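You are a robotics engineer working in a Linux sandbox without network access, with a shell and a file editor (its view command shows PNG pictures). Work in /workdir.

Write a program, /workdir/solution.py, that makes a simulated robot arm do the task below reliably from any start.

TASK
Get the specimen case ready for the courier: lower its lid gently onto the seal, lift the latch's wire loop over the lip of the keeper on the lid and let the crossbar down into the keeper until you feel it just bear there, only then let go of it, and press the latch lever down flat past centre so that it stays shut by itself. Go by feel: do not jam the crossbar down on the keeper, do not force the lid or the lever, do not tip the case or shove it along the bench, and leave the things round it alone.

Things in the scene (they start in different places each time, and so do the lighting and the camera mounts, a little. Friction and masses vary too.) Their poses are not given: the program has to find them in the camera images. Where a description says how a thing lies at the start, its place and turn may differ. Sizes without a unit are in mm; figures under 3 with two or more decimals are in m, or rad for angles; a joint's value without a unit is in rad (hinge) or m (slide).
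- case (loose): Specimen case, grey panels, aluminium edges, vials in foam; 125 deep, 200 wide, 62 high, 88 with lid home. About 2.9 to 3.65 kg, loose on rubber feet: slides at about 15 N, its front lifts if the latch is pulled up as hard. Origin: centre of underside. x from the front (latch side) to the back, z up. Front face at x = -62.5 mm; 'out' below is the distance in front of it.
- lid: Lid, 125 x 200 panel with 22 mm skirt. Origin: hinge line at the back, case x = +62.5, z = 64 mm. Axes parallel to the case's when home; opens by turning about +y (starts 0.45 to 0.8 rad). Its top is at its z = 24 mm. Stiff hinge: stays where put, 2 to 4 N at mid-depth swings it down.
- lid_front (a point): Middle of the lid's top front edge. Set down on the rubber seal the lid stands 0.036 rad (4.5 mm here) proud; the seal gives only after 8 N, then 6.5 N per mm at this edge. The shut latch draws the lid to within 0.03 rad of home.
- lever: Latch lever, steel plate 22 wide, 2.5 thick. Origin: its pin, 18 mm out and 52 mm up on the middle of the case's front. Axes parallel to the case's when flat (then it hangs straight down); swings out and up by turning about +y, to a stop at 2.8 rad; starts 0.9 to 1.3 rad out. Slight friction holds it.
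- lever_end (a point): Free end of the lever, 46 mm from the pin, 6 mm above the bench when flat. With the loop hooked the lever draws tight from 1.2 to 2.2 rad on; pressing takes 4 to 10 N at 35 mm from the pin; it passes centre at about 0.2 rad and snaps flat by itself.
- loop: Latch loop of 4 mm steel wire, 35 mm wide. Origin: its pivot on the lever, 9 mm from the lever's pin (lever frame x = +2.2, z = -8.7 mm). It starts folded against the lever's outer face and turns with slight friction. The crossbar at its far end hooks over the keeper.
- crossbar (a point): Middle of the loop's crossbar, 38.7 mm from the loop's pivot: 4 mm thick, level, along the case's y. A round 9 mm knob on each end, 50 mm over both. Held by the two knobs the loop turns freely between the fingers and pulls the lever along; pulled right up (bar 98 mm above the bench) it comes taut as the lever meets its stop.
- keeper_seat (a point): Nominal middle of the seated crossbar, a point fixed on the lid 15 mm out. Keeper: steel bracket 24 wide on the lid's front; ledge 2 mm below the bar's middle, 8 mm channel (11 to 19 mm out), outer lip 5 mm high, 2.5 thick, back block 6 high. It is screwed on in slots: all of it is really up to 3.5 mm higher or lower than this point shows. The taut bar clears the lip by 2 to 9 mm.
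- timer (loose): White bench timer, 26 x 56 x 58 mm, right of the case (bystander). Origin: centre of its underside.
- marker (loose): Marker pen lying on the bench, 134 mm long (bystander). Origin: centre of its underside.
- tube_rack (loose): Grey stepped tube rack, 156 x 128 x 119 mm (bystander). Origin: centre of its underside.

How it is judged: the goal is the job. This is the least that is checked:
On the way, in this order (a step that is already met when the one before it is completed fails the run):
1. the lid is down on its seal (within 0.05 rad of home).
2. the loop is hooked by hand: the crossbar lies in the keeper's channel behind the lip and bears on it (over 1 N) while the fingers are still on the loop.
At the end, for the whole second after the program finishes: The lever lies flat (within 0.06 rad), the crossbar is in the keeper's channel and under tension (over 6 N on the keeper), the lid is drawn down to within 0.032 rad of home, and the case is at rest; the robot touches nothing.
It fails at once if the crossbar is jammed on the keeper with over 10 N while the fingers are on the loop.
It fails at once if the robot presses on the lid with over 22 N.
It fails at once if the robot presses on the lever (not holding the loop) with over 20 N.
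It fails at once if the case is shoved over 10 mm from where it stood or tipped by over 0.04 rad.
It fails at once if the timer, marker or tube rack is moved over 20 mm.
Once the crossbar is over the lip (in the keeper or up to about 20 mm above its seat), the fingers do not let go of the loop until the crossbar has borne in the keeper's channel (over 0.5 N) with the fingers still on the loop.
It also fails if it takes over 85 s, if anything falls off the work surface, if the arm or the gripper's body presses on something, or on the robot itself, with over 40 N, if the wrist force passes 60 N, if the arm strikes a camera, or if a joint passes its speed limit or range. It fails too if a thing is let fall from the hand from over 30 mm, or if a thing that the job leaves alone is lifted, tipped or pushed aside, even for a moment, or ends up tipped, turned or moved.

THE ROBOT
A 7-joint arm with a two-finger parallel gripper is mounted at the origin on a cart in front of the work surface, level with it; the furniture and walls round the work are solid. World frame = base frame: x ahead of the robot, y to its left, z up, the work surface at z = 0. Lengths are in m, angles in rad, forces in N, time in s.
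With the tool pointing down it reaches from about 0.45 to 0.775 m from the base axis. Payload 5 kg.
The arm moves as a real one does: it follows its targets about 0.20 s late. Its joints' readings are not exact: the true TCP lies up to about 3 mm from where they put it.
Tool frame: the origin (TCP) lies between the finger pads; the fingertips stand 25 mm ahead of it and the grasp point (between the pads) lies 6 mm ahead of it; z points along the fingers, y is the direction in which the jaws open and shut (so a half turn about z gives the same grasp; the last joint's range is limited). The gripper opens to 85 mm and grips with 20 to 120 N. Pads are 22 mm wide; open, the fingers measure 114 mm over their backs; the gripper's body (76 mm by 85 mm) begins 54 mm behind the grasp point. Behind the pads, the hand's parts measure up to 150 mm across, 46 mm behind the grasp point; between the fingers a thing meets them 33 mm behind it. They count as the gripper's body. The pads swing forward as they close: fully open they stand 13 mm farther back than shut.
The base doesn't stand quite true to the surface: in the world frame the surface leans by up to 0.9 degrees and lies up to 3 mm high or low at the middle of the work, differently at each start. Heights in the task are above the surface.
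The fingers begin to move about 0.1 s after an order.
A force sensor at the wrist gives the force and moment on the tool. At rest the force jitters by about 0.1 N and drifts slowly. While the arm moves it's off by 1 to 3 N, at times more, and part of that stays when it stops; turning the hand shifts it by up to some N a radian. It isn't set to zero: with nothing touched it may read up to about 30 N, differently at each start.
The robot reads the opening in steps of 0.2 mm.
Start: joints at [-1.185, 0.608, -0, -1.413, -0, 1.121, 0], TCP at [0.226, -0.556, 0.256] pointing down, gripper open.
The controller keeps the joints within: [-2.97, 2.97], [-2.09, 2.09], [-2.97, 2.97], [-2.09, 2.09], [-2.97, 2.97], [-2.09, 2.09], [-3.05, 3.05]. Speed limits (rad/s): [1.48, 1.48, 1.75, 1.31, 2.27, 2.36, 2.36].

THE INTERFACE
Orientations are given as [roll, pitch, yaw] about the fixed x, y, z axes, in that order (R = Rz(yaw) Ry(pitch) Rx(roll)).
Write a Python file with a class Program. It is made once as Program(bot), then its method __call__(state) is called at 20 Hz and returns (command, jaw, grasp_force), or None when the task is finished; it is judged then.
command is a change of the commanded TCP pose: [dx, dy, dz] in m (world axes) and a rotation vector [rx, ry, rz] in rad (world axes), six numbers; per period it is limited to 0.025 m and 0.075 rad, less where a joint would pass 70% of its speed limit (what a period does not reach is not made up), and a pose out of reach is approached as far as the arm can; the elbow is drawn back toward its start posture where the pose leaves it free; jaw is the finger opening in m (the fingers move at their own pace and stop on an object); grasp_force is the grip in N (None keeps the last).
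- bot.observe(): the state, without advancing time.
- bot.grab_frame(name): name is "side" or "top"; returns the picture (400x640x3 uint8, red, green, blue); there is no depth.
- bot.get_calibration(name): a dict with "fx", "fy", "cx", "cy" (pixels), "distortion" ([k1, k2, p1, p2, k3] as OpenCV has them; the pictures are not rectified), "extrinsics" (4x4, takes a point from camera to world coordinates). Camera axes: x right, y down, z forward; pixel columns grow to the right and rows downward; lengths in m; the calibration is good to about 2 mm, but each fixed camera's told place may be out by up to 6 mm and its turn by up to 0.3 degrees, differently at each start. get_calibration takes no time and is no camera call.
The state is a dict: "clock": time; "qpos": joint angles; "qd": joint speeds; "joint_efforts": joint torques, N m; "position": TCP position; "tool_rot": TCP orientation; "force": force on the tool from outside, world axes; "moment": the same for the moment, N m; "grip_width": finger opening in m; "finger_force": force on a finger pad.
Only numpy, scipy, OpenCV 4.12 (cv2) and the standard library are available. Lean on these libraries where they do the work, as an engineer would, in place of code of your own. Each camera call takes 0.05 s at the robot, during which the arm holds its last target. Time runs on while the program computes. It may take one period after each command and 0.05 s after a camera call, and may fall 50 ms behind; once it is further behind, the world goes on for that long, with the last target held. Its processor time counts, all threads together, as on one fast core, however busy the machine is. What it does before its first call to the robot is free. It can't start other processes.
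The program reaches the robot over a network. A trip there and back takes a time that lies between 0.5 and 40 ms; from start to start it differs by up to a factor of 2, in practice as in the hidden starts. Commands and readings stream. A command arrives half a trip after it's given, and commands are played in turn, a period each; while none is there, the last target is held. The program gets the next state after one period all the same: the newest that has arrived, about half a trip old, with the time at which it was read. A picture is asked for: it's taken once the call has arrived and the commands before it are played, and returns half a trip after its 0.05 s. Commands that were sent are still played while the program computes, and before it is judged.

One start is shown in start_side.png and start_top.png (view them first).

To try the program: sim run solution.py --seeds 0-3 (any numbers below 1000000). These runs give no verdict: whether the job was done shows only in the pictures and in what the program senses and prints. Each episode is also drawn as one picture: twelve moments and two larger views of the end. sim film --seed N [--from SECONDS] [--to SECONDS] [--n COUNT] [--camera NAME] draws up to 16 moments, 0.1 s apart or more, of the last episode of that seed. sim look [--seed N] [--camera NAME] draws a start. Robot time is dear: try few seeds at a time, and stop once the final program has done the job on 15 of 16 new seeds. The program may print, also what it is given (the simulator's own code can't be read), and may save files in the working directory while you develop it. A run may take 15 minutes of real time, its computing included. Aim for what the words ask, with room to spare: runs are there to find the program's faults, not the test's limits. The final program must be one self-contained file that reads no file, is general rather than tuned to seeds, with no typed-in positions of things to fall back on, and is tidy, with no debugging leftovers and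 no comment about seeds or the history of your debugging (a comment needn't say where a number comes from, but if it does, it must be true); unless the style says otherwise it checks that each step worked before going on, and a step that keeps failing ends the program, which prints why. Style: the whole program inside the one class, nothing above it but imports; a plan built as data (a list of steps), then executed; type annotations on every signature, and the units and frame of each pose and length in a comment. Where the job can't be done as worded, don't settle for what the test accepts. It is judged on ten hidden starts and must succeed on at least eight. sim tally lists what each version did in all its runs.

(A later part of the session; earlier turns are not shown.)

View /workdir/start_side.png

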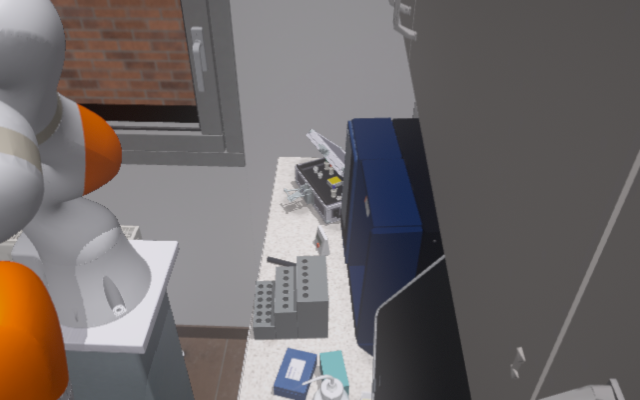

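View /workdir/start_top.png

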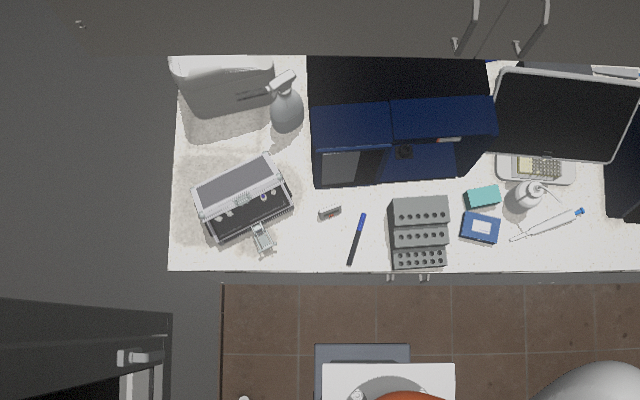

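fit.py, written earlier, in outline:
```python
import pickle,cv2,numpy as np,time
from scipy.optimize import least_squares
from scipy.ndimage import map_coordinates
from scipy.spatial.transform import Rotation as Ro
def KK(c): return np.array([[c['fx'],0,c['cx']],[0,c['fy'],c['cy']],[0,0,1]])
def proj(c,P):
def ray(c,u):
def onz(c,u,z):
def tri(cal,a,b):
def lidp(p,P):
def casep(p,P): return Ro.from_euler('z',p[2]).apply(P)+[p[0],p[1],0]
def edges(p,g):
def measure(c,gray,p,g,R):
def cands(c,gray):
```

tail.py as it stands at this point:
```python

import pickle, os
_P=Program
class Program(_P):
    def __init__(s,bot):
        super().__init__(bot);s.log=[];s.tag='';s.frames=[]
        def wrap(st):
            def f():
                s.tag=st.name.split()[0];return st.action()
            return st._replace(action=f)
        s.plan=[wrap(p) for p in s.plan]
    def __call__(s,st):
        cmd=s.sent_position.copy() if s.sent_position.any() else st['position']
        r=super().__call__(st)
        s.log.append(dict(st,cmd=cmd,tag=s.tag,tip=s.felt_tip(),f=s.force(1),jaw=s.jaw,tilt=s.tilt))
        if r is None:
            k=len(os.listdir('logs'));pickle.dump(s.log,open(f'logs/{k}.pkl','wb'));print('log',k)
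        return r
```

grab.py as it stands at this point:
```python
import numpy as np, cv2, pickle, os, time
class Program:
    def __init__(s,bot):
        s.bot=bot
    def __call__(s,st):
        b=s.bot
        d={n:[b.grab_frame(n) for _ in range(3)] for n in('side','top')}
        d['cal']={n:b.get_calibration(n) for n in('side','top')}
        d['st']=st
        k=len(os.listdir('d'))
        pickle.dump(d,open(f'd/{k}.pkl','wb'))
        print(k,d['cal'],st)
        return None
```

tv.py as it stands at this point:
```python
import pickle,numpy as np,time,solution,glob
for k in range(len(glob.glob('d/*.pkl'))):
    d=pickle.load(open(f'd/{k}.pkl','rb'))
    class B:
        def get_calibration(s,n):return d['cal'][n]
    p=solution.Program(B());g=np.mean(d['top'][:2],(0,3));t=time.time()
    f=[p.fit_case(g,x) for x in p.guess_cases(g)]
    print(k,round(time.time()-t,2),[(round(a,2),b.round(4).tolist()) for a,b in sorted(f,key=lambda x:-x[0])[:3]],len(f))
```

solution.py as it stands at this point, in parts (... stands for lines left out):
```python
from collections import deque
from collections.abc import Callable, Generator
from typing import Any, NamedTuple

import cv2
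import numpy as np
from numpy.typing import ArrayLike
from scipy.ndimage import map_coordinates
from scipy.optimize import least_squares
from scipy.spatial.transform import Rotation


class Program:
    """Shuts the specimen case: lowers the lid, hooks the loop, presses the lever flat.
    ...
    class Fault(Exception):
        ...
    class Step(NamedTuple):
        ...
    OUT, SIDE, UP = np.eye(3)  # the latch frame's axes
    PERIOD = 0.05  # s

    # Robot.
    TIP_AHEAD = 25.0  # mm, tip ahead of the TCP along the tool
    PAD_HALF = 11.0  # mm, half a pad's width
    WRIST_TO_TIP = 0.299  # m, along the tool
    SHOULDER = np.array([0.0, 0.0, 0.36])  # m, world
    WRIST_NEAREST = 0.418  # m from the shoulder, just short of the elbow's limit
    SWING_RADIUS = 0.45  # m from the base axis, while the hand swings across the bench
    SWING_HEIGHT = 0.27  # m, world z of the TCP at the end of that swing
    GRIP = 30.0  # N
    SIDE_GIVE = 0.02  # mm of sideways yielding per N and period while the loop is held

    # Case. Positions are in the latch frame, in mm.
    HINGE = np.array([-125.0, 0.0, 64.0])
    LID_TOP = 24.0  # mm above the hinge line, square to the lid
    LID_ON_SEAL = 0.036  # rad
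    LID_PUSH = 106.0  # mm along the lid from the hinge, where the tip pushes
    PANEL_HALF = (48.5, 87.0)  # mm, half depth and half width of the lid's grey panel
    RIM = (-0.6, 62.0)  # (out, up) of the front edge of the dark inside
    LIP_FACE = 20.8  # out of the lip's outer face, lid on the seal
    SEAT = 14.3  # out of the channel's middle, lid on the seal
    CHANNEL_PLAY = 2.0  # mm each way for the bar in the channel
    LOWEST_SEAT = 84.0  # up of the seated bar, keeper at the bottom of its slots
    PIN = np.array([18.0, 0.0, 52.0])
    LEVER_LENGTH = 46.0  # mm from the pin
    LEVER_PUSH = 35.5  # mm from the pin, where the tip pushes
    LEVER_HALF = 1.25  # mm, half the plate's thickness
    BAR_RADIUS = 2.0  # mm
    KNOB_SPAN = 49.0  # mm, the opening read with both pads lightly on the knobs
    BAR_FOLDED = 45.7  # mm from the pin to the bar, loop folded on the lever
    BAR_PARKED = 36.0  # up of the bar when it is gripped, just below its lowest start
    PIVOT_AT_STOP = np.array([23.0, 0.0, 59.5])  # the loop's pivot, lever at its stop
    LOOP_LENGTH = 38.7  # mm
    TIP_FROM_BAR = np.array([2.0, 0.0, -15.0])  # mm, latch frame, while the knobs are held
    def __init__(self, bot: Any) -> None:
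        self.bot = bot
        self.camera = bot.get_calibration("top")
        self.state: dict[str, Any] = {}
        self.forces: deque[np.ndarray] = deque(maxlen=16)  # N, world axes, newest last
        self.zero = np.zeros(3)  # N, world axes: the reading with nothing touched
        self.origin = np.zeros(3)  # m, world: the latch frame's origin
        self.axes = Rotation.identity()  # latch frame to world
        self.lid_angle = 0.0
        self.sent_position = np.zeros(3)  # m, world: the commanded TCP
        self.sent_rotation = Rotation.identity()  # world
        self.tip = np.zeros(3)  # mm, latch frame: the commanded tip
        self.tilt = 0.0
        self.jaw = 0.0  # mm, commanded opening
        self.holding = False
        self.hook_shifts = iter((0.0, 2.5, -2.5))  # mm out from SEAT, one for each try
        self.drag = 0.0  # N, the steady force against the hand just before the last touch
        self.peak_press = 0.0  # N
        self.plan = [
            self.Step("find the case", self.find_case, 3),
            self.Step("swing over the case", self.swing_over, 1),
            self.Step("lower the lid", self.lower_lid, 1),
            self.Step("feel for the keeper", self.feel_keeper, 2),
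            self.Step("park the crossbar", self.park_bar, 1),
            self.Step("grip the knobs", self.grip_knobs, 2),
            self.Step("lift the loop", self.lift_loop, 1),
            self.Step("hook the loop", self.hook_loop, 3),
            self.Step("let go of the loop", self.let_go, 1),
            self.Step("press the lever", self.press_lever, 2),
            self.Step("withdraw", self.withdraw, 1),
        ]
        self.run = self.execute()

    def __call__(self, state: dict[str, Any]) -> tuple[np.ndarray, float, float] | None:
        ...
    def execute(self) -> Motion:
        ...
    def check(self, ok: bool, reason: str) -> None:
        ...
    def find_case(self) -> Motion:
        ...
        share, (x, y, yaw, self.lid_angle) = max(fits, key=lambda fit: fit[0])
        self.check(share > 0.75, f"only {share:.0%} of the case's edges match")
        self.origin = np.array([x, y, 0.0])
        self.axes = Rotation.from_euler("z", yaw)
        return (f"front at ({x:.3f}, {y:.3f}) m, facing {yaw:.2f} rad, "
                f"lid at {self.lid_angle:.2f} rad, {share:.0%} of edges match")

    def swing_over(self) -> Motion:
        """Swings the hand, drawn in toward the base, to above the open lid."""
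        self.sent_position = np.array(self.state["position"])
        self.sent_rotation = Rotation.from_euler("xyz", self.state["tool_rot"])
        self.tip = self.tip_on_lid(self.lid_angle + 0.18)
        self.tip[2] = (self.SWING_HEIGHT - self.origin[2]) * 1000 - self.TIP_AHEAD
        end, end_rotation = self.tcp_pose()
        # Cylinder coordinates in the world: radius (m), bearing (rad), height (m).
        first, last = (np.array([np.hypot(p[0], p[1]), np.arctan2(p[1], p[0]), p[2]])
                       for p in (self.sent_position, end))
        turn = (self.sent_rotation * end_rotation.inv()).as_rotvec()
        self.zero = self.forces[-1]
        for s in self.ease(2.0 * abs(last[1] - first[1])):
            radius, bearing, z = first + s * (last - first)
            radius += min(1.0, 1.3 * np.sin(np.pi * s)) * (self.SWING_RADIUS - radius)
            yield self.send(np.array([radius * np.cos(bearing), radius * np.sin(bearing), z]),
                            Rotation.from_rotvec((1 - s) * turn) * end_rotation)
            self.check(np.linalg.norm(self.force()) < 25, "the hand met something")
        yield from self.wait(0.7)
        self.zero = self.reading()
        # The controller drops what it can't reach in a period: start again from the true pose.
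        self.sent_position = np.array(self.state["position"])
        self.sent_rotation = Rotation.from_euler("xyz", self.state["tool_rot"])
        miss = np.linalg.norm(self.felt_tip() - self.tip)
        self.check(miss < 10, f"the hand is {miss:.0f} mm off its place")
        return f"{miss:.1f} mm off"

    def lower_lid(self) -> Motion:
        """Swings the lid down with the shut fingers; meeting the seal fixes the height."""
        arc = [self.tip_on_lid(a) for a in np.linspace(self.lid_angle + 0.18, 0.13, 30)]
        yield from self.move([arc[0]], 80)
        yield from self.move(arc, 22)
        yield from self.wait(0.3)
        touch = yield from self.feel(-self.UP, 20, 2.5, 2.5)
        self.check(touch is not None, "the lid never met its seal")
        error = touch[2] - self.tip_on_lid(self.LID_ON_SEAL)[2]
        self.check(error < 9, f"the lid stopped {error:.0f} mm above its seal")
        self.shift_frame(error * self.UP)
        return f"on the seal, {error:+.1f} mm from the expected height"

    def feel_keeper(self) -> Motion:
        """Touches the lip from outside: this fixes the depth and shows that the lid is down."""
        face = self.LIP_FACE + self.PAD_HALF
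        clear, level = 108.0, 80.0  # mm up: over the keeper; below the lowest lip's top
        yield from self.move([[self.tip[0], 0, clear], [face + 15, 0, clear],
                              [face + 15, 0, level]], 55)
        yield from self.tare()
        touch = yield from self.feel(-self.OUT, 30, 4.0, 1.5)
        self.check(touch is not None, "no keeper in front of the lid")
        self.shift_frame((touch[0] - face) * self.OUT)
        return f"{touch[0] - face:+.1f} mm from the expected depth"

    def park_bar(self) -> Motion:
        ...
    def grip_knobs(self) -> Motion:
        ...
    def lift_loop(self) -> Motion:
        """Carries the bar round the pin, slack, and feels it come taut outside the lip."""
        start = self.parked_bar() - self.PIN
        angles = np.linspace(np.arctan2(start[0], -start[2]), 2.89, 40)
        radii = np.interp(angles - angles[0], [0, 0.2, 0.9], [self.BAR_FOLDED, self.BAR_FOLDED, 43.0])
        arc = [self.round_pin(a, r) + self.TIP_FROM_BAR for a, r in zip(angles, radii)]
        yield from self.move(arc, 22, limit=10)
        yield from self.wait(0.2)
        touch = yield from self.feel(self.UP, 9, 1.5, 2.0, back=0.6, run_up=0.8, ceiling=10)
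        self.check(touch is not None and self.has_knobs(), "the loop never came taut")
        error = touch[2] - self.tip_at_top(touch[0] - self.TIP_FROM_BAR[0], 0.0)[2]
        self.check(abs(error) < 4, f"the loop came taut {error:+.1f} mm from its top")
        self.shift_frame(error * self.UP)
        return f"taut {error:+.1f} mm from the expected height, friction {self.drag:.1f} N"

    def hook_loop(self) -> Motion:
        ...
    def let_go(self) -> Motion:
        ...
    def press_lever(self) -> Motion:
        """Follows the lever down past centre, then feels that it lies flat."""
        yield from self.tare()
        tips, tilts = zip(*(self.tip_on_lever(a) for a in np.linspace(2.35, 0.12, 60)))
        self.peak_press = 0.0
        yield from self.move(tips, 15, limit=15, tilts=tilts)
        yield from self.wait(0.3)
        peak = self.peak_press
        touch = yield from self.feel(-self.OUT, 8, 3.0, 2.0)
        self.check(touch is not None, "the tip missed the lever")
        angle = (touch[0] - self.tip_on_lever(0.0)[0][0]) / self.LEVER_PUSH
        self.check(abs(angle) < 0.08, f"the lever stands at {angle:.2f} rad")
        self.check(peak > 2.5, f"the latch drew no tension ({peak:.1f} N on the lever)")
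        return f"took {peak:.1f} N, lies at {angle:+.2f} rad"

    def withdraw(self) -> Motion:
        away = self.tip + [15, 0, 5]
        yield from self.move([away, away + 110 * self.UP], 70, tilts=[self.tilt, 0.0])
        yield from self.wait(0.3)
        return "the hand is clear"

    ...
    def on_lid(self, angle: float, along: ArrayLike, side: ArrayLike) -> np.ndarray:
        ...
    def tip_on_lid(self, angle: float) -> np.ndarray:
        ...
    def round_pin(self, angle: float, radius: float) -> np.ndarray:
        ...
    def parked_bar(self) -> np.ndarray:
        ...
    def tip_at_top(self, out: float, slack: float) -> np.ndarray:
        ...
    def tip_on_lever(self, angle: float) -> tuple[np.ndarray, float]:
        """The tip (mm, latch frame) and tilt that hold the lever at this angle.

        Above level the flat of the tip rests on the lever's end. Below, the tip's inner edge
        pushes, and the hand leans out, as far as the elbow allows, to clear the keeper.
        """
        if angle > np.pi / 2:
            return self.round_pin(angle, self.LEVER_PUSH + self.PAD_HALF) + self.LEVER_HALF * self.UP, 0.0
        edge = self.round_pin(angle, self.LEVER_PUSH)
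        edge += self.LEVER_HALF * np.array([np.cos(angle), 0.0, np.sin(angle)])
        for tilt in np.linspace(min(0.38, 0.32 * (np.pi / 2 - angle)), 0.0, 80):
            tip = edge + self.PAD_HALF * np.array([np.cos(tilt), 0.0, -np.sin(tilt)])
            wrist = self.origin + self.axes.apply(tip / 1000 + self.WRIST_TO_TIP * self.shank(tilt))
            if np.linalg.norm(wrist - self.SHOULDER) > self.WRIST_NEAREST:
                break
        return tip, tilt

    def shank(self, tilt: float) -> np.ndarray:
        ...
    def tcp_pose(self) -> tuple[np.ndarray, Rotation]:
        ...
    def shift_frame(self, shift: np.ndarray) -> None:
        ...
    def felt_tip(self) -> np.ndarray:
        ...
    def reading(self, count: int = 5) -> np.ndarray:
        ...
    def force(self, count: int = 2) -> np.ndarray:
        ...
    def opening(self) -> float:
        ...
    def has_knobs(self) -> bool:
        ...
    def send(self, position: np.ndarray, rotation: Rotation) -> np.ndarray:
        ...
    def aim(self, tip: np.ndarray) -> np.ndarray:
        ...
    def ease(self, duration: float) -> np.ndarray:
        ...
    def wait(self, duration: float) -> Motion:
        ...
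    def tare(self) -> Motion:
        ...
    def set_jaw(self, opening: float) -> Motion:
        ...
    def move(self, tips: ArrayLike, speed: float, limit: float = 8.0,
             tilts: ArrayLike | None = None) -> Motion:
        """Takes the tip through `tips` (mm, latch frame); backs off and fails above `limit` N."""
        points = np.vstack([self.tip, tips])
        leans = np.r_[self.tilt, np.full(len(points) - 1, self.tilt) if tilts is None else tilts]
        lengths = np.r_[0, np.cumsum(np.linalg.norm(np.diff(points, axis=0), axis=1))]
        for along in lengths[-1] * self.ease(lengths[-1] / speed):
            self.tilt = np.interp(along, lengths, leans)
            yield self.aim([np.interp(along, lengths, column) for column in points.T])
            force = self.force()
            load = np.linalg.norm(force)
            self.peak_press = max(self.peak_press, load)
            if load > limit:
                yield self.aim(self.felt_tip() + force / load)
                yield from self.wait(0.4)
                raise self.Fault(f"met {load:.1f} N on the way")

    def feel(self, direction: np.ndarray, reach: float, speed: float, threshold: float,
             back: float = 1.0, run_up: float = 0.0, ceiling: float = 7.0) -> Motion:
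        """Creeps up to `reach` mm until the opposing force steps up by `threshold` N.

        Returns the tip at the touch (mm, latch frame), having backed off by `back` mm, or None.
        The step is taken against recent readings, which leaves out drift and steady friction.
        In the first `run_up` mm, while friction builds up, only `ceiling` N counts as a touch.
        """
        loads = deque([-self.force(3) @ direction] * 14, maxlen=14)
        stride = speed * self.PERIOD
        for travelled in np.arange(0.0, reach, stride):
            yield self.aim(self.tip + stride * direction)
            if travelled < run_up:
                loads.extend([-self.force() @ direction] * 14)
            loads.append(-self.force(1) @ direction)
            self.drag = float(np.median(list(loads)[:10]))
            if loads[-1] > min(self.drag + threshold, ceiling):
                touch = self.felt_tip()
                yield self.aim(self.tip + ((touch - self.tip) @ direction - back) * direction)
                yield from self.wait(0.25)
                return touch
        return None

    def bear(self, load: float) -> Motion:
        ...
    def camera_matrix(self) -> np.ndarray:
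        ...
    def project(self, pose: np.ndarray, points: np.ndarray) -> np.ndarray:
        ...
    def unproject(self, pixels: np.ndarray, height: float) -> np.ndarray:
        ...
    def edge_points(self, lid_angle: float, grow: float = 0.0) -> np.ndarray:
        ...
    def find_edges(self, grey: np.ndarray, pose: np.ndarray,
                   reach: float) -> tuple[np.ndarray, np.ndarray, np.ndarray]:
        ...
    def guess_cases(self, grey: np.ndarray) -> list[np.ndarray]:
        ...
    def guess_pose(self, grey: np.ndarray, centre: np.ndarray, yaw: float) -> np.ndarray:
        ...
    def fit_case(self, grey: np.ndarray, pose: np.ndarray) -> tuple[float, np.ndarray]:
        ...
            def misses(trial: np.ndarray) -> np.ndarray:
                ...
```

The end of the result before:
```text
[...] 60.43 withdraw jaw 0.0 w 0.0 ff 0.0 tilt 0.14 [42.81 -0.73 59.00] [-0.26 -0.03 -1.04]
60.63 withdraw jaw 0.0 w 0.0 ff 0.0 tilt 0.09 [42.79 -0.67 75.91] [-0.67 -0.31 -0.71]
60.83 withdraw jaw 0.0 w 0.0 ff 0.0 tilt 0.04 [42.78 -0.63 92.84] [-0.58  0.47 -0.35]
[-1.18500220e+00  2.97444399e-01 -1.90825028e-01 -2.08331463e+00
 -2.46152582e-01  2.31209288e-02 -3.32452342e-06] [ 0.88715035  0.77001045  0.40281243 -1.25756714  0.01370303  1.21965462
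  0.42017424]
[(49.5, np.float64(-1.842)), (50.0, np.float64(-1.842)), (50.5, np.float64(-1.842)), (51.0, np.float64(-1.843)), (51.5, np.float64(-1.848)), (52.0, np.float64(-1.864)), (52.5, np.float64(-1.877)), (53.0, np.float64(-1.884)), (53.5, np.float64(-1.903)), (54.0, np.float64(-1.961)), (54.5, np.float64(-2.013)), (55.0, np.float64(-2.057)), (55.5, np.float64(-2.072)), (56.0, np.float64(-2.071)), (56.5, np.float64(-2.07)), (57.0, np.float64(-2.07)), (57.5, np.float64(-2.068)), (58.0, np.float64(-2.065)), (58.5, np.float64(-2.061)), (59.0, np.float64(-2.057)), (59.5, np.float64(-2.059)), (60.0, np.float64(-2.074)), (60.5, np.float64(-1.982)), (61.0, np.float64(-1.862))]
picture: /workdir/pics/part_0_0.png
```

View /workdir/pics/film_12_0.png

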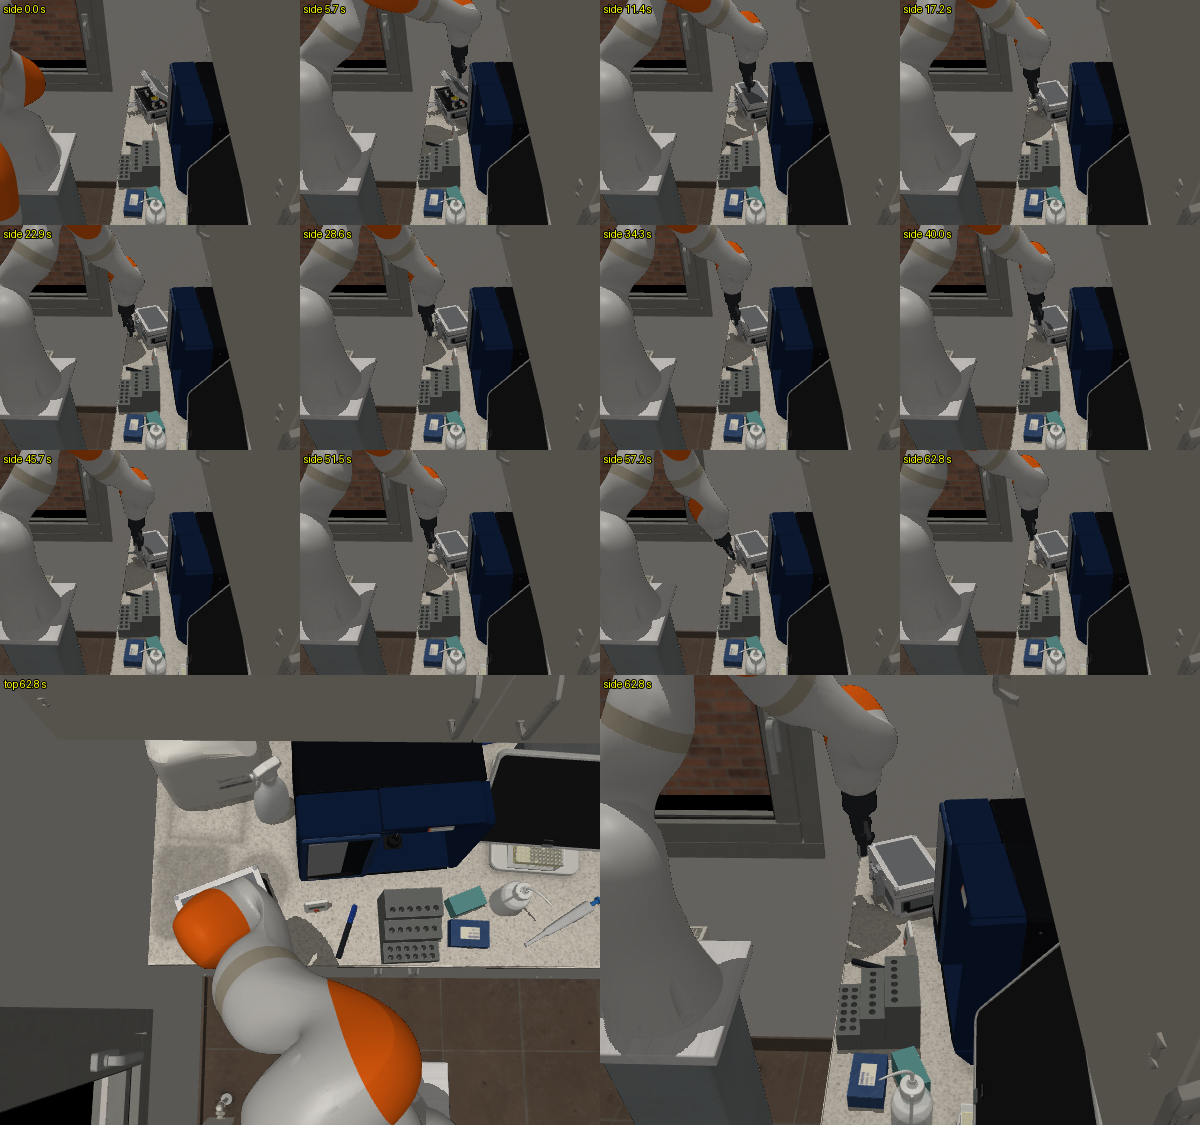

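```bash
cd /workdir; python3 - <<'E'
s=open('solution.py').read()
def rep(a,b):
    global s
    assert s.count(a)==1,a
    s=s.replace(a,b)
rep("WRIST_NEAREST = 0.418 ","WRIST_NEAREST = 0.423 ")
rep("""        away = self.tip + [15, 0, 5]
        yield from self.move([away, away + 110 * self.UP], 70, tilts=[self.tilt, 0.0])
""","""        \"\"\"Backs out from under the keeper and rises, straightening the hand.\"\"\"
        away = self.tip + [14, 0, 5]
        yield from self.move([away, away + 110 * self.UP], 60, tilts=[self.tilt - 0.05, 0.0])
""")
rep("[self.BAR_FOLDED, self.BAR_FOLDED, 43.0]","[self.BAR_FOLDED, self.BAR_FOLDED, 43.8]")
open('solution.py','w').write(s)
t=open('tail.py').read()
t=t.replace("        if r is None:\n","        if r is None:\n            s.log[-1].update(img=np.mean([s.bot.grab_frame('side') for _ in range(2)],0).astype(np.uint8),cal=s.bot.get_calibration('side'),origin=s.origin);print('q4',min(l['qpos'][3] for l in s.log),'tilt',max(l['tilt'] for l in s.log))\n")
open('tail.py','w').write(t)
E
cat > ends.py <<'E'
import sys,pickle,cv2,numpy as np
from fit import proj
ims=[]
for k in sys.argv[1:]:
    l=pickle.load(open(f'logs/{k}.pkl','rb'))[-1];u=proj(l['cal'],l['origin']+[0,0,.05])[0].astype(int)-30
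    ims.append(cv2.resize(l['img'][u[1]:u[1]+60,u[0]:u[0]+60],None,fx=8,fy=8,interpolation=cv2.INTER_LANCZOS4))
cv2.imwrite('pics/ends.png',np.hstack(ims)[...,::-1])
E
cat solution.py tail.py > dev.py; for s in 1 2 6; do sim run dev.py --seeds $s; done; python3 ends.py 3 4 5;  python3 pl.py logs/4.pkl 4 99 pics/p1.png
```

View /workdir/pics/ends.png

View /workdir/pics/p1.png

```text
seed 1: ran (66.31 s)
  peaks (forces smoothed over 0.04 s; joint_speed as a share of its limit): {'wrist_N': 8.96, 'joint_speed': 0.48}
  printed:
      0.2 s  find the case: front at (0.447, 0.303) m, facing 3.87 rad, lid at 0.55 rad, 99% of edges match
      4.5 s  swing over the case: 0.1 mm off
     13.8 s  lower the lid: on the seal, -1.0 mm from the expected height
     20.1 s  feel for the keeper: +3.1 mm from the expected depth
     22.9 s  park the crossbar: gave way at 0.6 N
     29.0 s  grip the knobs: +9.5 mm from the expected side position, 46.9 mm wide
     36.8 s  lift the loop: taut +2.1 mm from the expected height, friction 4.1 N
     50.9 s  hook the loop: seat 86.5 mm up, lip 1.5 mm further out, bearing 2.5 N over 1.4 N of friction
     52.8 s  let go of the loop: the hand is clear
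     62.4 s  press the lever: took 4.9 N, lies at +0.01 rad
     64.8 s  withdraw: the hand is clear
    The case is latched.
    q4 -2.0579933345140935 tilt 0.2934177215189874
    log 3
seed 1 drawn, picture: /workdir/pics/film_13_1.png
1 run
seed 2: ran (67.78 s, 0.05 s of it while the program computed)
  peaks (forces smoothed over 0.04 s; joint_speed as a share of its limit): {'wrist_N': 8.3, 'joint_speed': 0.68}
  printed:
      0.2 s  find the case: front at (0.471, 0.361) m, facing 3.55 rad, lid at 0.65 rad, 100% of edges match
      4.5 s  swing over the case: 2.0 mm off
     13.8 s  lower the lid: on the seal, +0.3 mm from the expected height
     19.1 s  feel for the keeper: +7.2 mm from the expected depth
     21.9 s  park the crossbar: gave way at 0.4 N
     28.2 s  grip the knobs: +2.0 mm from the expected side position, 46.9 mm wide
     35.2 s  lift the loop: taut +0.9 mm from the expected height, friction 4.9 N
     51.8 s  hook the loop: seat 84.1 mm up, lip 1.8 mm further out, bearing 2.5 N over 1.6 N of friction
     53.8 s  let go of the loop: the hand is clear
     63.9 s  press the lever: took 2.5 N, lies at -0.03 rad
     66.3 s  withdraw: the hand is clear
    The case is latched.
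    q4 -1.99754859572915 tilt 0.38
    log 4
seed 2 drawn, picture: /workdir/pics/film_14_2.png
1 run
seed 6: stopped at 3.33 s: the arm or the gripper's body pressed on something with over 40 N (gripper body on analyser_navy_c10) (3.33 s, 0.05 s of it while the program computed)
  peaks (forces smoothed over 0.04 s; joint_speed as a share of its limit): {'wrist_N': 49.89, 'joint_speed': 0.69}
  printed:
      0.2 s  find the case: front at (0.500, 0.325) m, facing 3.66 rad, lid at 0.80 rad, 100% of edges match
seed 6 drawn, picture: /workdir/pics/film_15_6.png
1 run
Traceback (most recent call last):
  File "/workdir/ends.py", line 5, in <module>
    l=pickle.load(open(f'logs/{k}.pkl','rb'))[-1];u=proj(l['cal'],l['origin']+[0,0,.05])[0].astype(int)-30
                  ~~~~^^^^^^^^^^^^^^^^^^^^^^
FileNotFoundError: [Errno 2] No such file or directory: 'logs/5.pkl'
```

```text
The path /workdir/pics/ends.png does not exist. Please provide a valid path.
```

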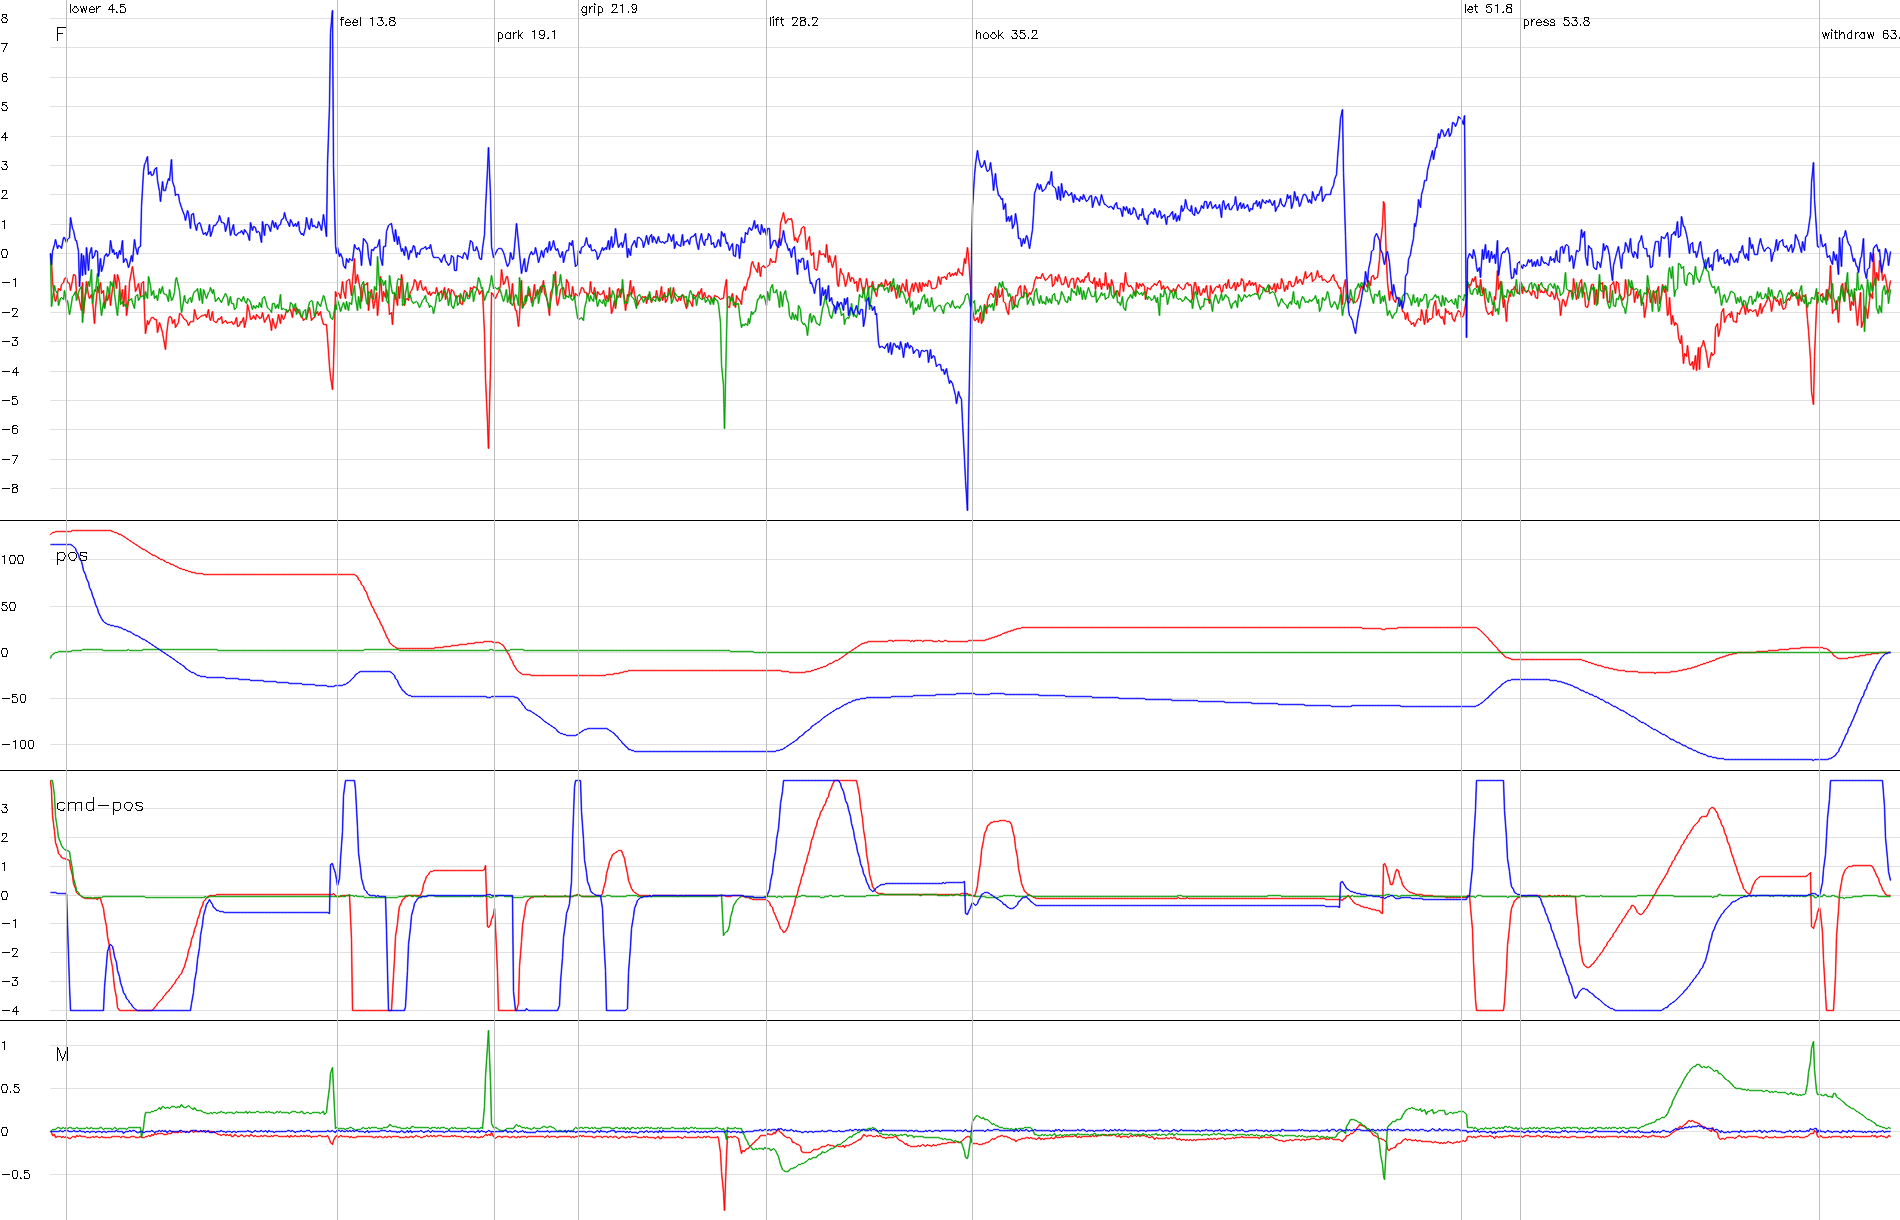

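```bash
cd /workdir; python3 - <<'E'
s=open('solution.py').read()
def rep(a,b):
    global s
    assert s.count(a)==1,a
    s=s.replace(a,b)
def between(a,b,new):
    global s
    i=s.index(a);j=s.index(b,i);s=s[:i]+new+s[j:]
between("    def swing_over","    def lower_lid",'''    def swing_round(self) -> Motion:
        """Swings the hand round to face the case, drawn in to pass the things on the bench."""
        start = np.array(self.state["position"])
        self.sent_position = start
        self.sent_rotation = Rotation.from_euler("xyz", self.state["tool_rot"])
        first, last = np.arctan2(start[1], start[0]), np.arctan2(self.origin[1], self.origin[0])
        end_rotation = self.tcp_pose()[1]
        turn = (self.sent_rotation * end_rotation.inv()).as_rotvec()
        self.zero = self.forces[-1]
        for s in self.ease(2.0 * abs(last - first)):
            # Cylinder coordinates in the world: m, rad, m.
            radius = np.interp(s, [0, 0.3], [np.hypot(start[0], start[1]), self.SWING_RADIUS])
            bearing = first + s * (last - first)
            z = start[2] + s * (self.SWING_HEIGHT - start[2])
            yield self.send(np.array([radius * np.cos(bearing), radius * np.sin(bearing), z]),
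                            Rotation.from_rotvec((1 - s) * turn) * end_rotation)
            self.check(np.linalg.norm(self.force()) < 20, "the hand met something")
        yield from self.wait(0.7)
        self.zero = self.reading()
        miss = 1000 * np.linalg.norm(self.state["position"] - self.sent_position)
        self.check(miss < 20, f"the hand is {miss:.0f} mm off its place")
        # The controller drops what it can't reach in a period: go on from the measured pose.
        self.sent_position = np.array(self.state["position"])
        self.sent_rotation = Rotation.from_euler("xyz", self.state["tool_rot"])
        self.tip = self.felt_tip()
        return f"{miss:.1f} mm off"

''')
rep('"swing over the case", self.swing_over','"swing round to the case", self.swing_round')
rep("""        yield from self.move([arc[0]], 80)
""","""        yield from self.move([[arc[0][0] + 15, 0, 220], arc[0]], 130, limit=12)
""")
rep("SWING_HEIGHT = 0.27 ","SWING_HEIGHT = 0.26 ")
rep("""[face + 15, 0, clear],
                              [face + 15, 0, level]], 55)""","""[face + 17, 0, clear],
                              [face + 17, 0, level]], 60)""")
rep("self.feel(-self.OUT, 30, 4.0, 1.5)","self.feel(-self.OUT, 34, 4.0, 2.0)")
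rep("abs(error) < 4, f\"the loop","abs(error) < 5.5, f\"the loop")
rep("self.feel(self.UP, 9, 1.5","self.feel(self.UP, 10, 1.5")
rep("self.press_lever, 2)","self.press_lever, 1)")
rep("        self.peak_press = 0.0  # N\n","")
between("        self.peak_press = 0.0\n","        touch = yield from self.feel(-self.OUT, 8","""        forces = yield from self.move(tips, 16, limit=15, tilts=tilts)
        yield from self.wait(0.4)
        # A lever under tension pushes the tip outward until it snaps over, and then not at all.
        push = uniform_filter1d(forces[:, 0], 6).max() - self.force()[0]
""")
rep("""self.check(peak > 2.5, f"the latch drew no tension ({peak:.1f} N on the lever)")
        return f"took {peak:.1f} N, lies""","""self.check(push > 1.3, f"the latch drew no tension ({push:.1f} N on the lever)")
        return f"pushed back with {push:.1f} N, lies""")
rep("uniform_filter1d(forces[:, 0], 6).max() - self.force()[0]","uniform_filter1d(forces[:, 0], 6).max() - self.force(6)[0]")
rep("import map_coordinates","import map_coordinates, uniform_filter1d")
rep('''        """Takes the tip through `tips` (mm, latch frame); backs off and fails above `limit` N."""
''','''        """Takes the tip through `tips` (mm, latch frame); backs off and fails above `limit` N.

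        Returns the force felt in each period (N, latch axes).
        """
        forces = []
''')
between("            force = self.force()\n","    def feel(self","""            forces.append(self.force())
            load = np.linalg.norm(forces[-1])
            if load > limit:
                yield self.aim(self.felt_tip() + forces[-1] / load)
                yield from self.wait(0.4)
                raise self.Fault(f"met {load:.1f} N on the way")
        return np.array(forces)

""")
rep("""            return self.round_pin(angle, self.LEVER_PUSH + self.PAD_HALF) + self.LEVER_HALF * self.UP, 0.0
""","""            return self.round_pin(angle, self.LEVER_LENGTH) + self.LEVER_HALF * self.UP, 0.0
""")
open('solution.py','w').write(s)
g=open('grab.py').read().replace("k=len(os.listdir('d'))","k=int(abs(st['force'][0])*1e9)").replace("print(k,d['cal'],st)","").replace("range(3)","range(2)")
open('grab.py','w').write(g)
t=open('tv.py').read().replace("range(len(glob.glob('d/*.pkl')))","glob.glob('d/*.pkl')").replace("f'd/{k}.pkl'","k")
open('tv.py','w').write(t)
t=open('tail.py').read().replace("k=len(os.listdir('logs'))","k=int(abs(s.origin[0])*1e5)")
open('tail.py','w').write(t)
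E
sim run grab.py --seeds 100-123 | grep -c ran; python3 tv.py; cat solution.py tail.py > dev.py; sim run dev.py --seeds 5-7
```

```text
24
d/6549782055.pkl 0.1 [(1.0, [0.4421, 0.3547, 3.5359, 0.791]), (0.53, [0.3712, 0.3191, 3.5338, 0.7739]), (0.43, [0.3684, 0.3267, 3.5407, 0.7678])] 3
d/2.pkl 0.07 [(1.0, [0.4595, 0.2729, 3.7374, 0.4619]), (0.24, [0.078, 0.0468, 3.1758, 0.9908])] 2
d/4009216367.pkl 0.04 [(1.0, [0.4862, 0.2949, 3.7079, 0.5154])] 1
d/6696151450.pkl 0.07 [(1.0, [0.4199, 0.2993, 3.531, 0.454]), (0.01, [0.5732, 0.3971, 3.1218, 0.9412])] 2
d/1850106844.pkl 0.07 [(1.0, [0.5006, 0.2944, 3.7653, 0.649]), (0.54, [0.4176, 0.2373, 3.763, 0.9703])] 2
d/938119330.pkl 0.1 [(1.0, [0.4411, 0.271, 3.7795, 0.6507]), (0.5, [0.3606, 0.2116, 3.7925, 0.9816]), (0.39, [0.3629, 0.2143, 3.7833, 0.7674])] 3
d/9876922161.pkl 0.01 [] 0
d/552278023.pkl 0.12 [(1.0, [0.4992, 0.3046, 3.6882, 0.7712]), (0.47, [0.4345, 0.2639, 3.6964, 0.6933]), (0.29, [0.7694, -0.4128, 3.0667, 0.758])] 4
d/2991133121.pkl 0.13 [(1.0, [0.5005, 0.3156, 3.743, 0.5964]), (0.48, [0.4125, 0.256, 3.7394, 1.0095]), (0.46, [0.0811, 0.0541, 3.1448, 1.042])] 4
d/1073442845.pkl 0.1 [(0.99, [0.4958, 0.319, 3.5681, 0.5731]), (0.54, [0.4013, 0.2733, 3.5578, 0.9688]), (0.5, [0.402, 0.2733, 3.5623, 0.9632])] 3
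d/3314407652.pkl 0.09 [(0.98, [0.4681, 0.2895, 3.7612, 0.7184]), (0.45, [0.3919, 0.2355, 3.7596, 0.918]), (0.31, [0.4864, -0.1305, 1.525, 0.3067])] 3
d/2829390012.pkl 0.09 [(1.0, [0.4678, 0.3235, 3.6476, 0.6555]), (0.46, [0.3808, 0.2735, 3.649, 0.9531]), (0.1, [0.0843, 0.0512, 3.1339, 0.7223])] 3
d/1352319616.pkl 0.1 [(1.0, [0.4838, 0.3034, 3.8389, 0.7346]), (0.52, [0.4167, 0.2508, 3.8334, 0.8076]), (0.51, [0.4172, 0.2506, 3.837, 0.8047])] 3
d/2297304477.pkl 0.04 [(0.99, [0.4671, 0.3187, 3.7063, 0.5825])] 1
d/886420754.pkl 0.09 [(1.0, [0.4795, 0.3393, 3.8684, 0.6138]), (0.47, [0.4031, 0.2717, 3.8704, 0.953]), (0.02, [0.148, -0.2128, 3.1437, 0.5858])] 3
d/3038124745.pkl 0.1 [(1.0, [0.4583, 0.2919, 3.7344, 0.6508]), (0.46, [0.3745, 0.2373, 3.7357, 0.9648]), (0.08, [0.0785, 0.051, 3.148, 0.7967])] 3
d/7.pkl 0.07 [(1.0, [0.4819, 0.3496, 3.6078, 0.5258]), (0.33, [0.0787, 0.0578, 3.1402, 1.0139])] 2
d/0.pkl 0.07 [(1.0, [0.4416, 0.3277, 3.5232, 0.7283]), (0.54, [0.3575, 0.2881, 3.526, 0.9159])] 2
d/5914030264.pkl 0.07 [(1.0, [0.5048, 0.3042, 3.7426, 0.5314]), (0.21, [0.0775, 0.0549, 3.1602, 0.9819])] 2
d/4.pkl 0.07 [(1.0, [0.4658, 0.321, 3.5456, 0.6598]), (0.59, [0.3746, 0.2779, 3.5425, 0.9851])] 2
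d/5562069896.pkl 0.07 [(1.0, [0.4485, 0.3277, 3.63, 0.6774]), (0.48, [0.3638, 0.2762, 3.6329, 0.959])] 2
d/6.pkl 0.06 [(1.0, [0.4999, 0.3247, 3.662, 0.7963]), (0.43, [0.4345, 0.2854, 3.6559, 0.7191])] 2
d/3290557047.pkl 0.07 [(1.0, [0.49, 0.3313, 3.6498, 0.6178]), (0.52, [0.4018, 0.2776, 3.6491, 0.9687])] 2
d/1.pkl 0.04 [(1.0, [0.4475, 0.3028, 3.8698, 0.5547])] 1
d/793778146.pkl 0.1 [(1.0, [0.4484, 0.2778, 3.7929, 0.6159]), (0.48, [0.367, 0.2147, 3.8127, 0.9993]), (0.43, [0.3648, 0.2149, 3.7924, 0.9489])] 3
d/5250880146.pkl 0.07 [(1.0, [0.5028, 0.2978, 3.651, 0.5188]), (0.19, [0.5753, -0.4505, 1.5084, 0.6716])] 2
d/850131089.pkl 0.06 [(1.0, [0.4673, 0.3075, 3.598, 0.7347]), (0.45, [0.3886, 0.2669, 3.6036, 0.8511])] 2
d/1384198552.pkl 0.09 [(1.0, [0.5009, 0.3526, 3.5958, 0.6199]), (0.52, [0.4135, 0.303, 3.6077, 0.9271]), (0.27, [0.0761, 0.0506, 3.1507, 0.9822])] 3
d/1082588241.pkl 0.06 [(1.0, [0.4825, 0.3032, 3.8225, 0.4425]), (0.34, [0.3913, 0.2298, 3.8123, 0.9261])] 2
d/2562031605.pkl 0.07 [(1.0, [0.4878, 0.3554, 3.5709, 0.703]), (0.54, [0.409, 0.3133, 3.5662, 0.8257])] 2
d/5.pkl 0.07 [(1.0, [0.4705, 0.3611, 3.5524, 0.6457]), (0.54, [0.3815, 0.3141, 3.5594, 0.9392])] 2
d/3.pkl 0.03 [(1.0, [0.4767, 0.2872, 3.6204, 0.447])] 1
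seed 5: ran (68.57 s)
  peaks (forces smoothed over 0.04 s; joint_speed as a share of its limit): {'wrist_N': 7.94, 'joint_speed': 0.41}
  printed:
      0.2 s  find the case: front at (0.477, 0.287) m, facing 3.62 rad, lid at 0.45 rad, 100% of edges match
      4.3 s  swing round to the case: 0.0 mm off
     13.4 s  lower the lid: on the seal, -0.2 mm from the expected height
     20.7 s  feel for the keeper: +0.6 mm from the expected depth
     23.6 s  park the crossbar: gave way at 0.3 N
     29.9 s  grip the knobs: +1.9 mm from the expected side position, 46.9 mm wide
     36.7 s  lift the loop: taut +0.6 mm from the expected height, friction 4.3 N
     53.0 s  hook the loop: seat 84.1 mm up, lip 1.7 mm further out, bearing 2.5 N over 2.4 N of friction
     55.0 s  let go of the loop: the hand is clear
     64.7 s  press the lever: pushed back with 1.5 N, lies at -0.03 rad
     67.1 s  withdraw: the hand is clear
    The case is latched.
    q4 -2.058618742831401 tilt 0.3559493670886076
    log 47720
seed 6: ran (68.66 s, 0.05 s of it while the program computed)
  peaks (forces smoothed over 0.04 s; joint_speed as a share of its limit): {'wrist_N': 8.71, 'joint_speed': 0.48}
  printed:
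      0.2 s  find the case: front at (0.500, 0.325) m, facing 3.66 rad, lid at 0.80 rad, 100% of edges match
      4.4 s  swing round to the case: 0.0 mm off
     14.9 s  lower the lid: on the seal, +1.5 mm from the expected height
     22.1 s  feel for the keeper: +1.2 mm from the expected depth
     24.9 s  park the crossbar: gave way at 0.7 N
     31.2 s  grip the knobs: +0.4 mm from the expected side position, 46.9 mm wide
     38.4 s  lift the loop: taut +1.2 mm from the expected height, friction 5.1 N
     53.4 s  hook the loop: seat 85.9 mm up, lip 1.3 mm further out, bearing 2.5 N over 1.5 N of friction
     55.3 s  let go of the loop: the hand is clear
     64.7 s  press the lever: pushed back with 2.9 N, lies at -0.01 rad
     67.1 s  withdraw: the hand is clear
    The case is latched.
    q4 -1.987155045269695 tilt 0.38
    log 49928
seed 7: ran (62.88 s, 0.05 s of it while the program computed)
  peaks (forces smoothed over 0.04 s; joint_speed as a share of its limit): {'wrist_N': 7.45, 'joint_speed': 0.45}
  printed:
      0.2 s  find the case: front at (0.482, 0.350) m, facing 3.61 rad, lid at 0.53 rad, 100% of edges match
      4.6 s  swing round to the case: 0.0 mm off
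     13.2 s  lower the lid: on the seal, +2.7 mm from the expected height
     19.6 s  feel for the keeper: +4.1 mm from the expected depth
     22.4 s  park the crossbar: gave way at 0.7 N
     28.8 s  grip the knobs: +1.9 mm from the expected side position, 46.9 mm wide
     35.4 s  lift the loop: taut +0.4 mm from the expected height, friction 4.2 N
     47.3 s  hook the loop: seat 89.6 mm up, lip 1.5 mm further out, bearing 2.5 N over 1.4 N of friction
     49.2 s  let go of the loop: the hand is clear
     59.0 s  press the lever: pushed back with 4.4 N, lies at -0.04 rad
     61.4 s  withdraw: the hand is clear
    The case is latched.
    q4 -1.9925370707588956 tilt 0.38
    log 47928
seed 5 drawn, picture: /workdir/pics/film_42_5.png
seed 6 drawn, picture: /workdir/pics/film_42_6.png
seed 7 drawn, picture: /workdir/pics/film_42_7.png
3 run
```

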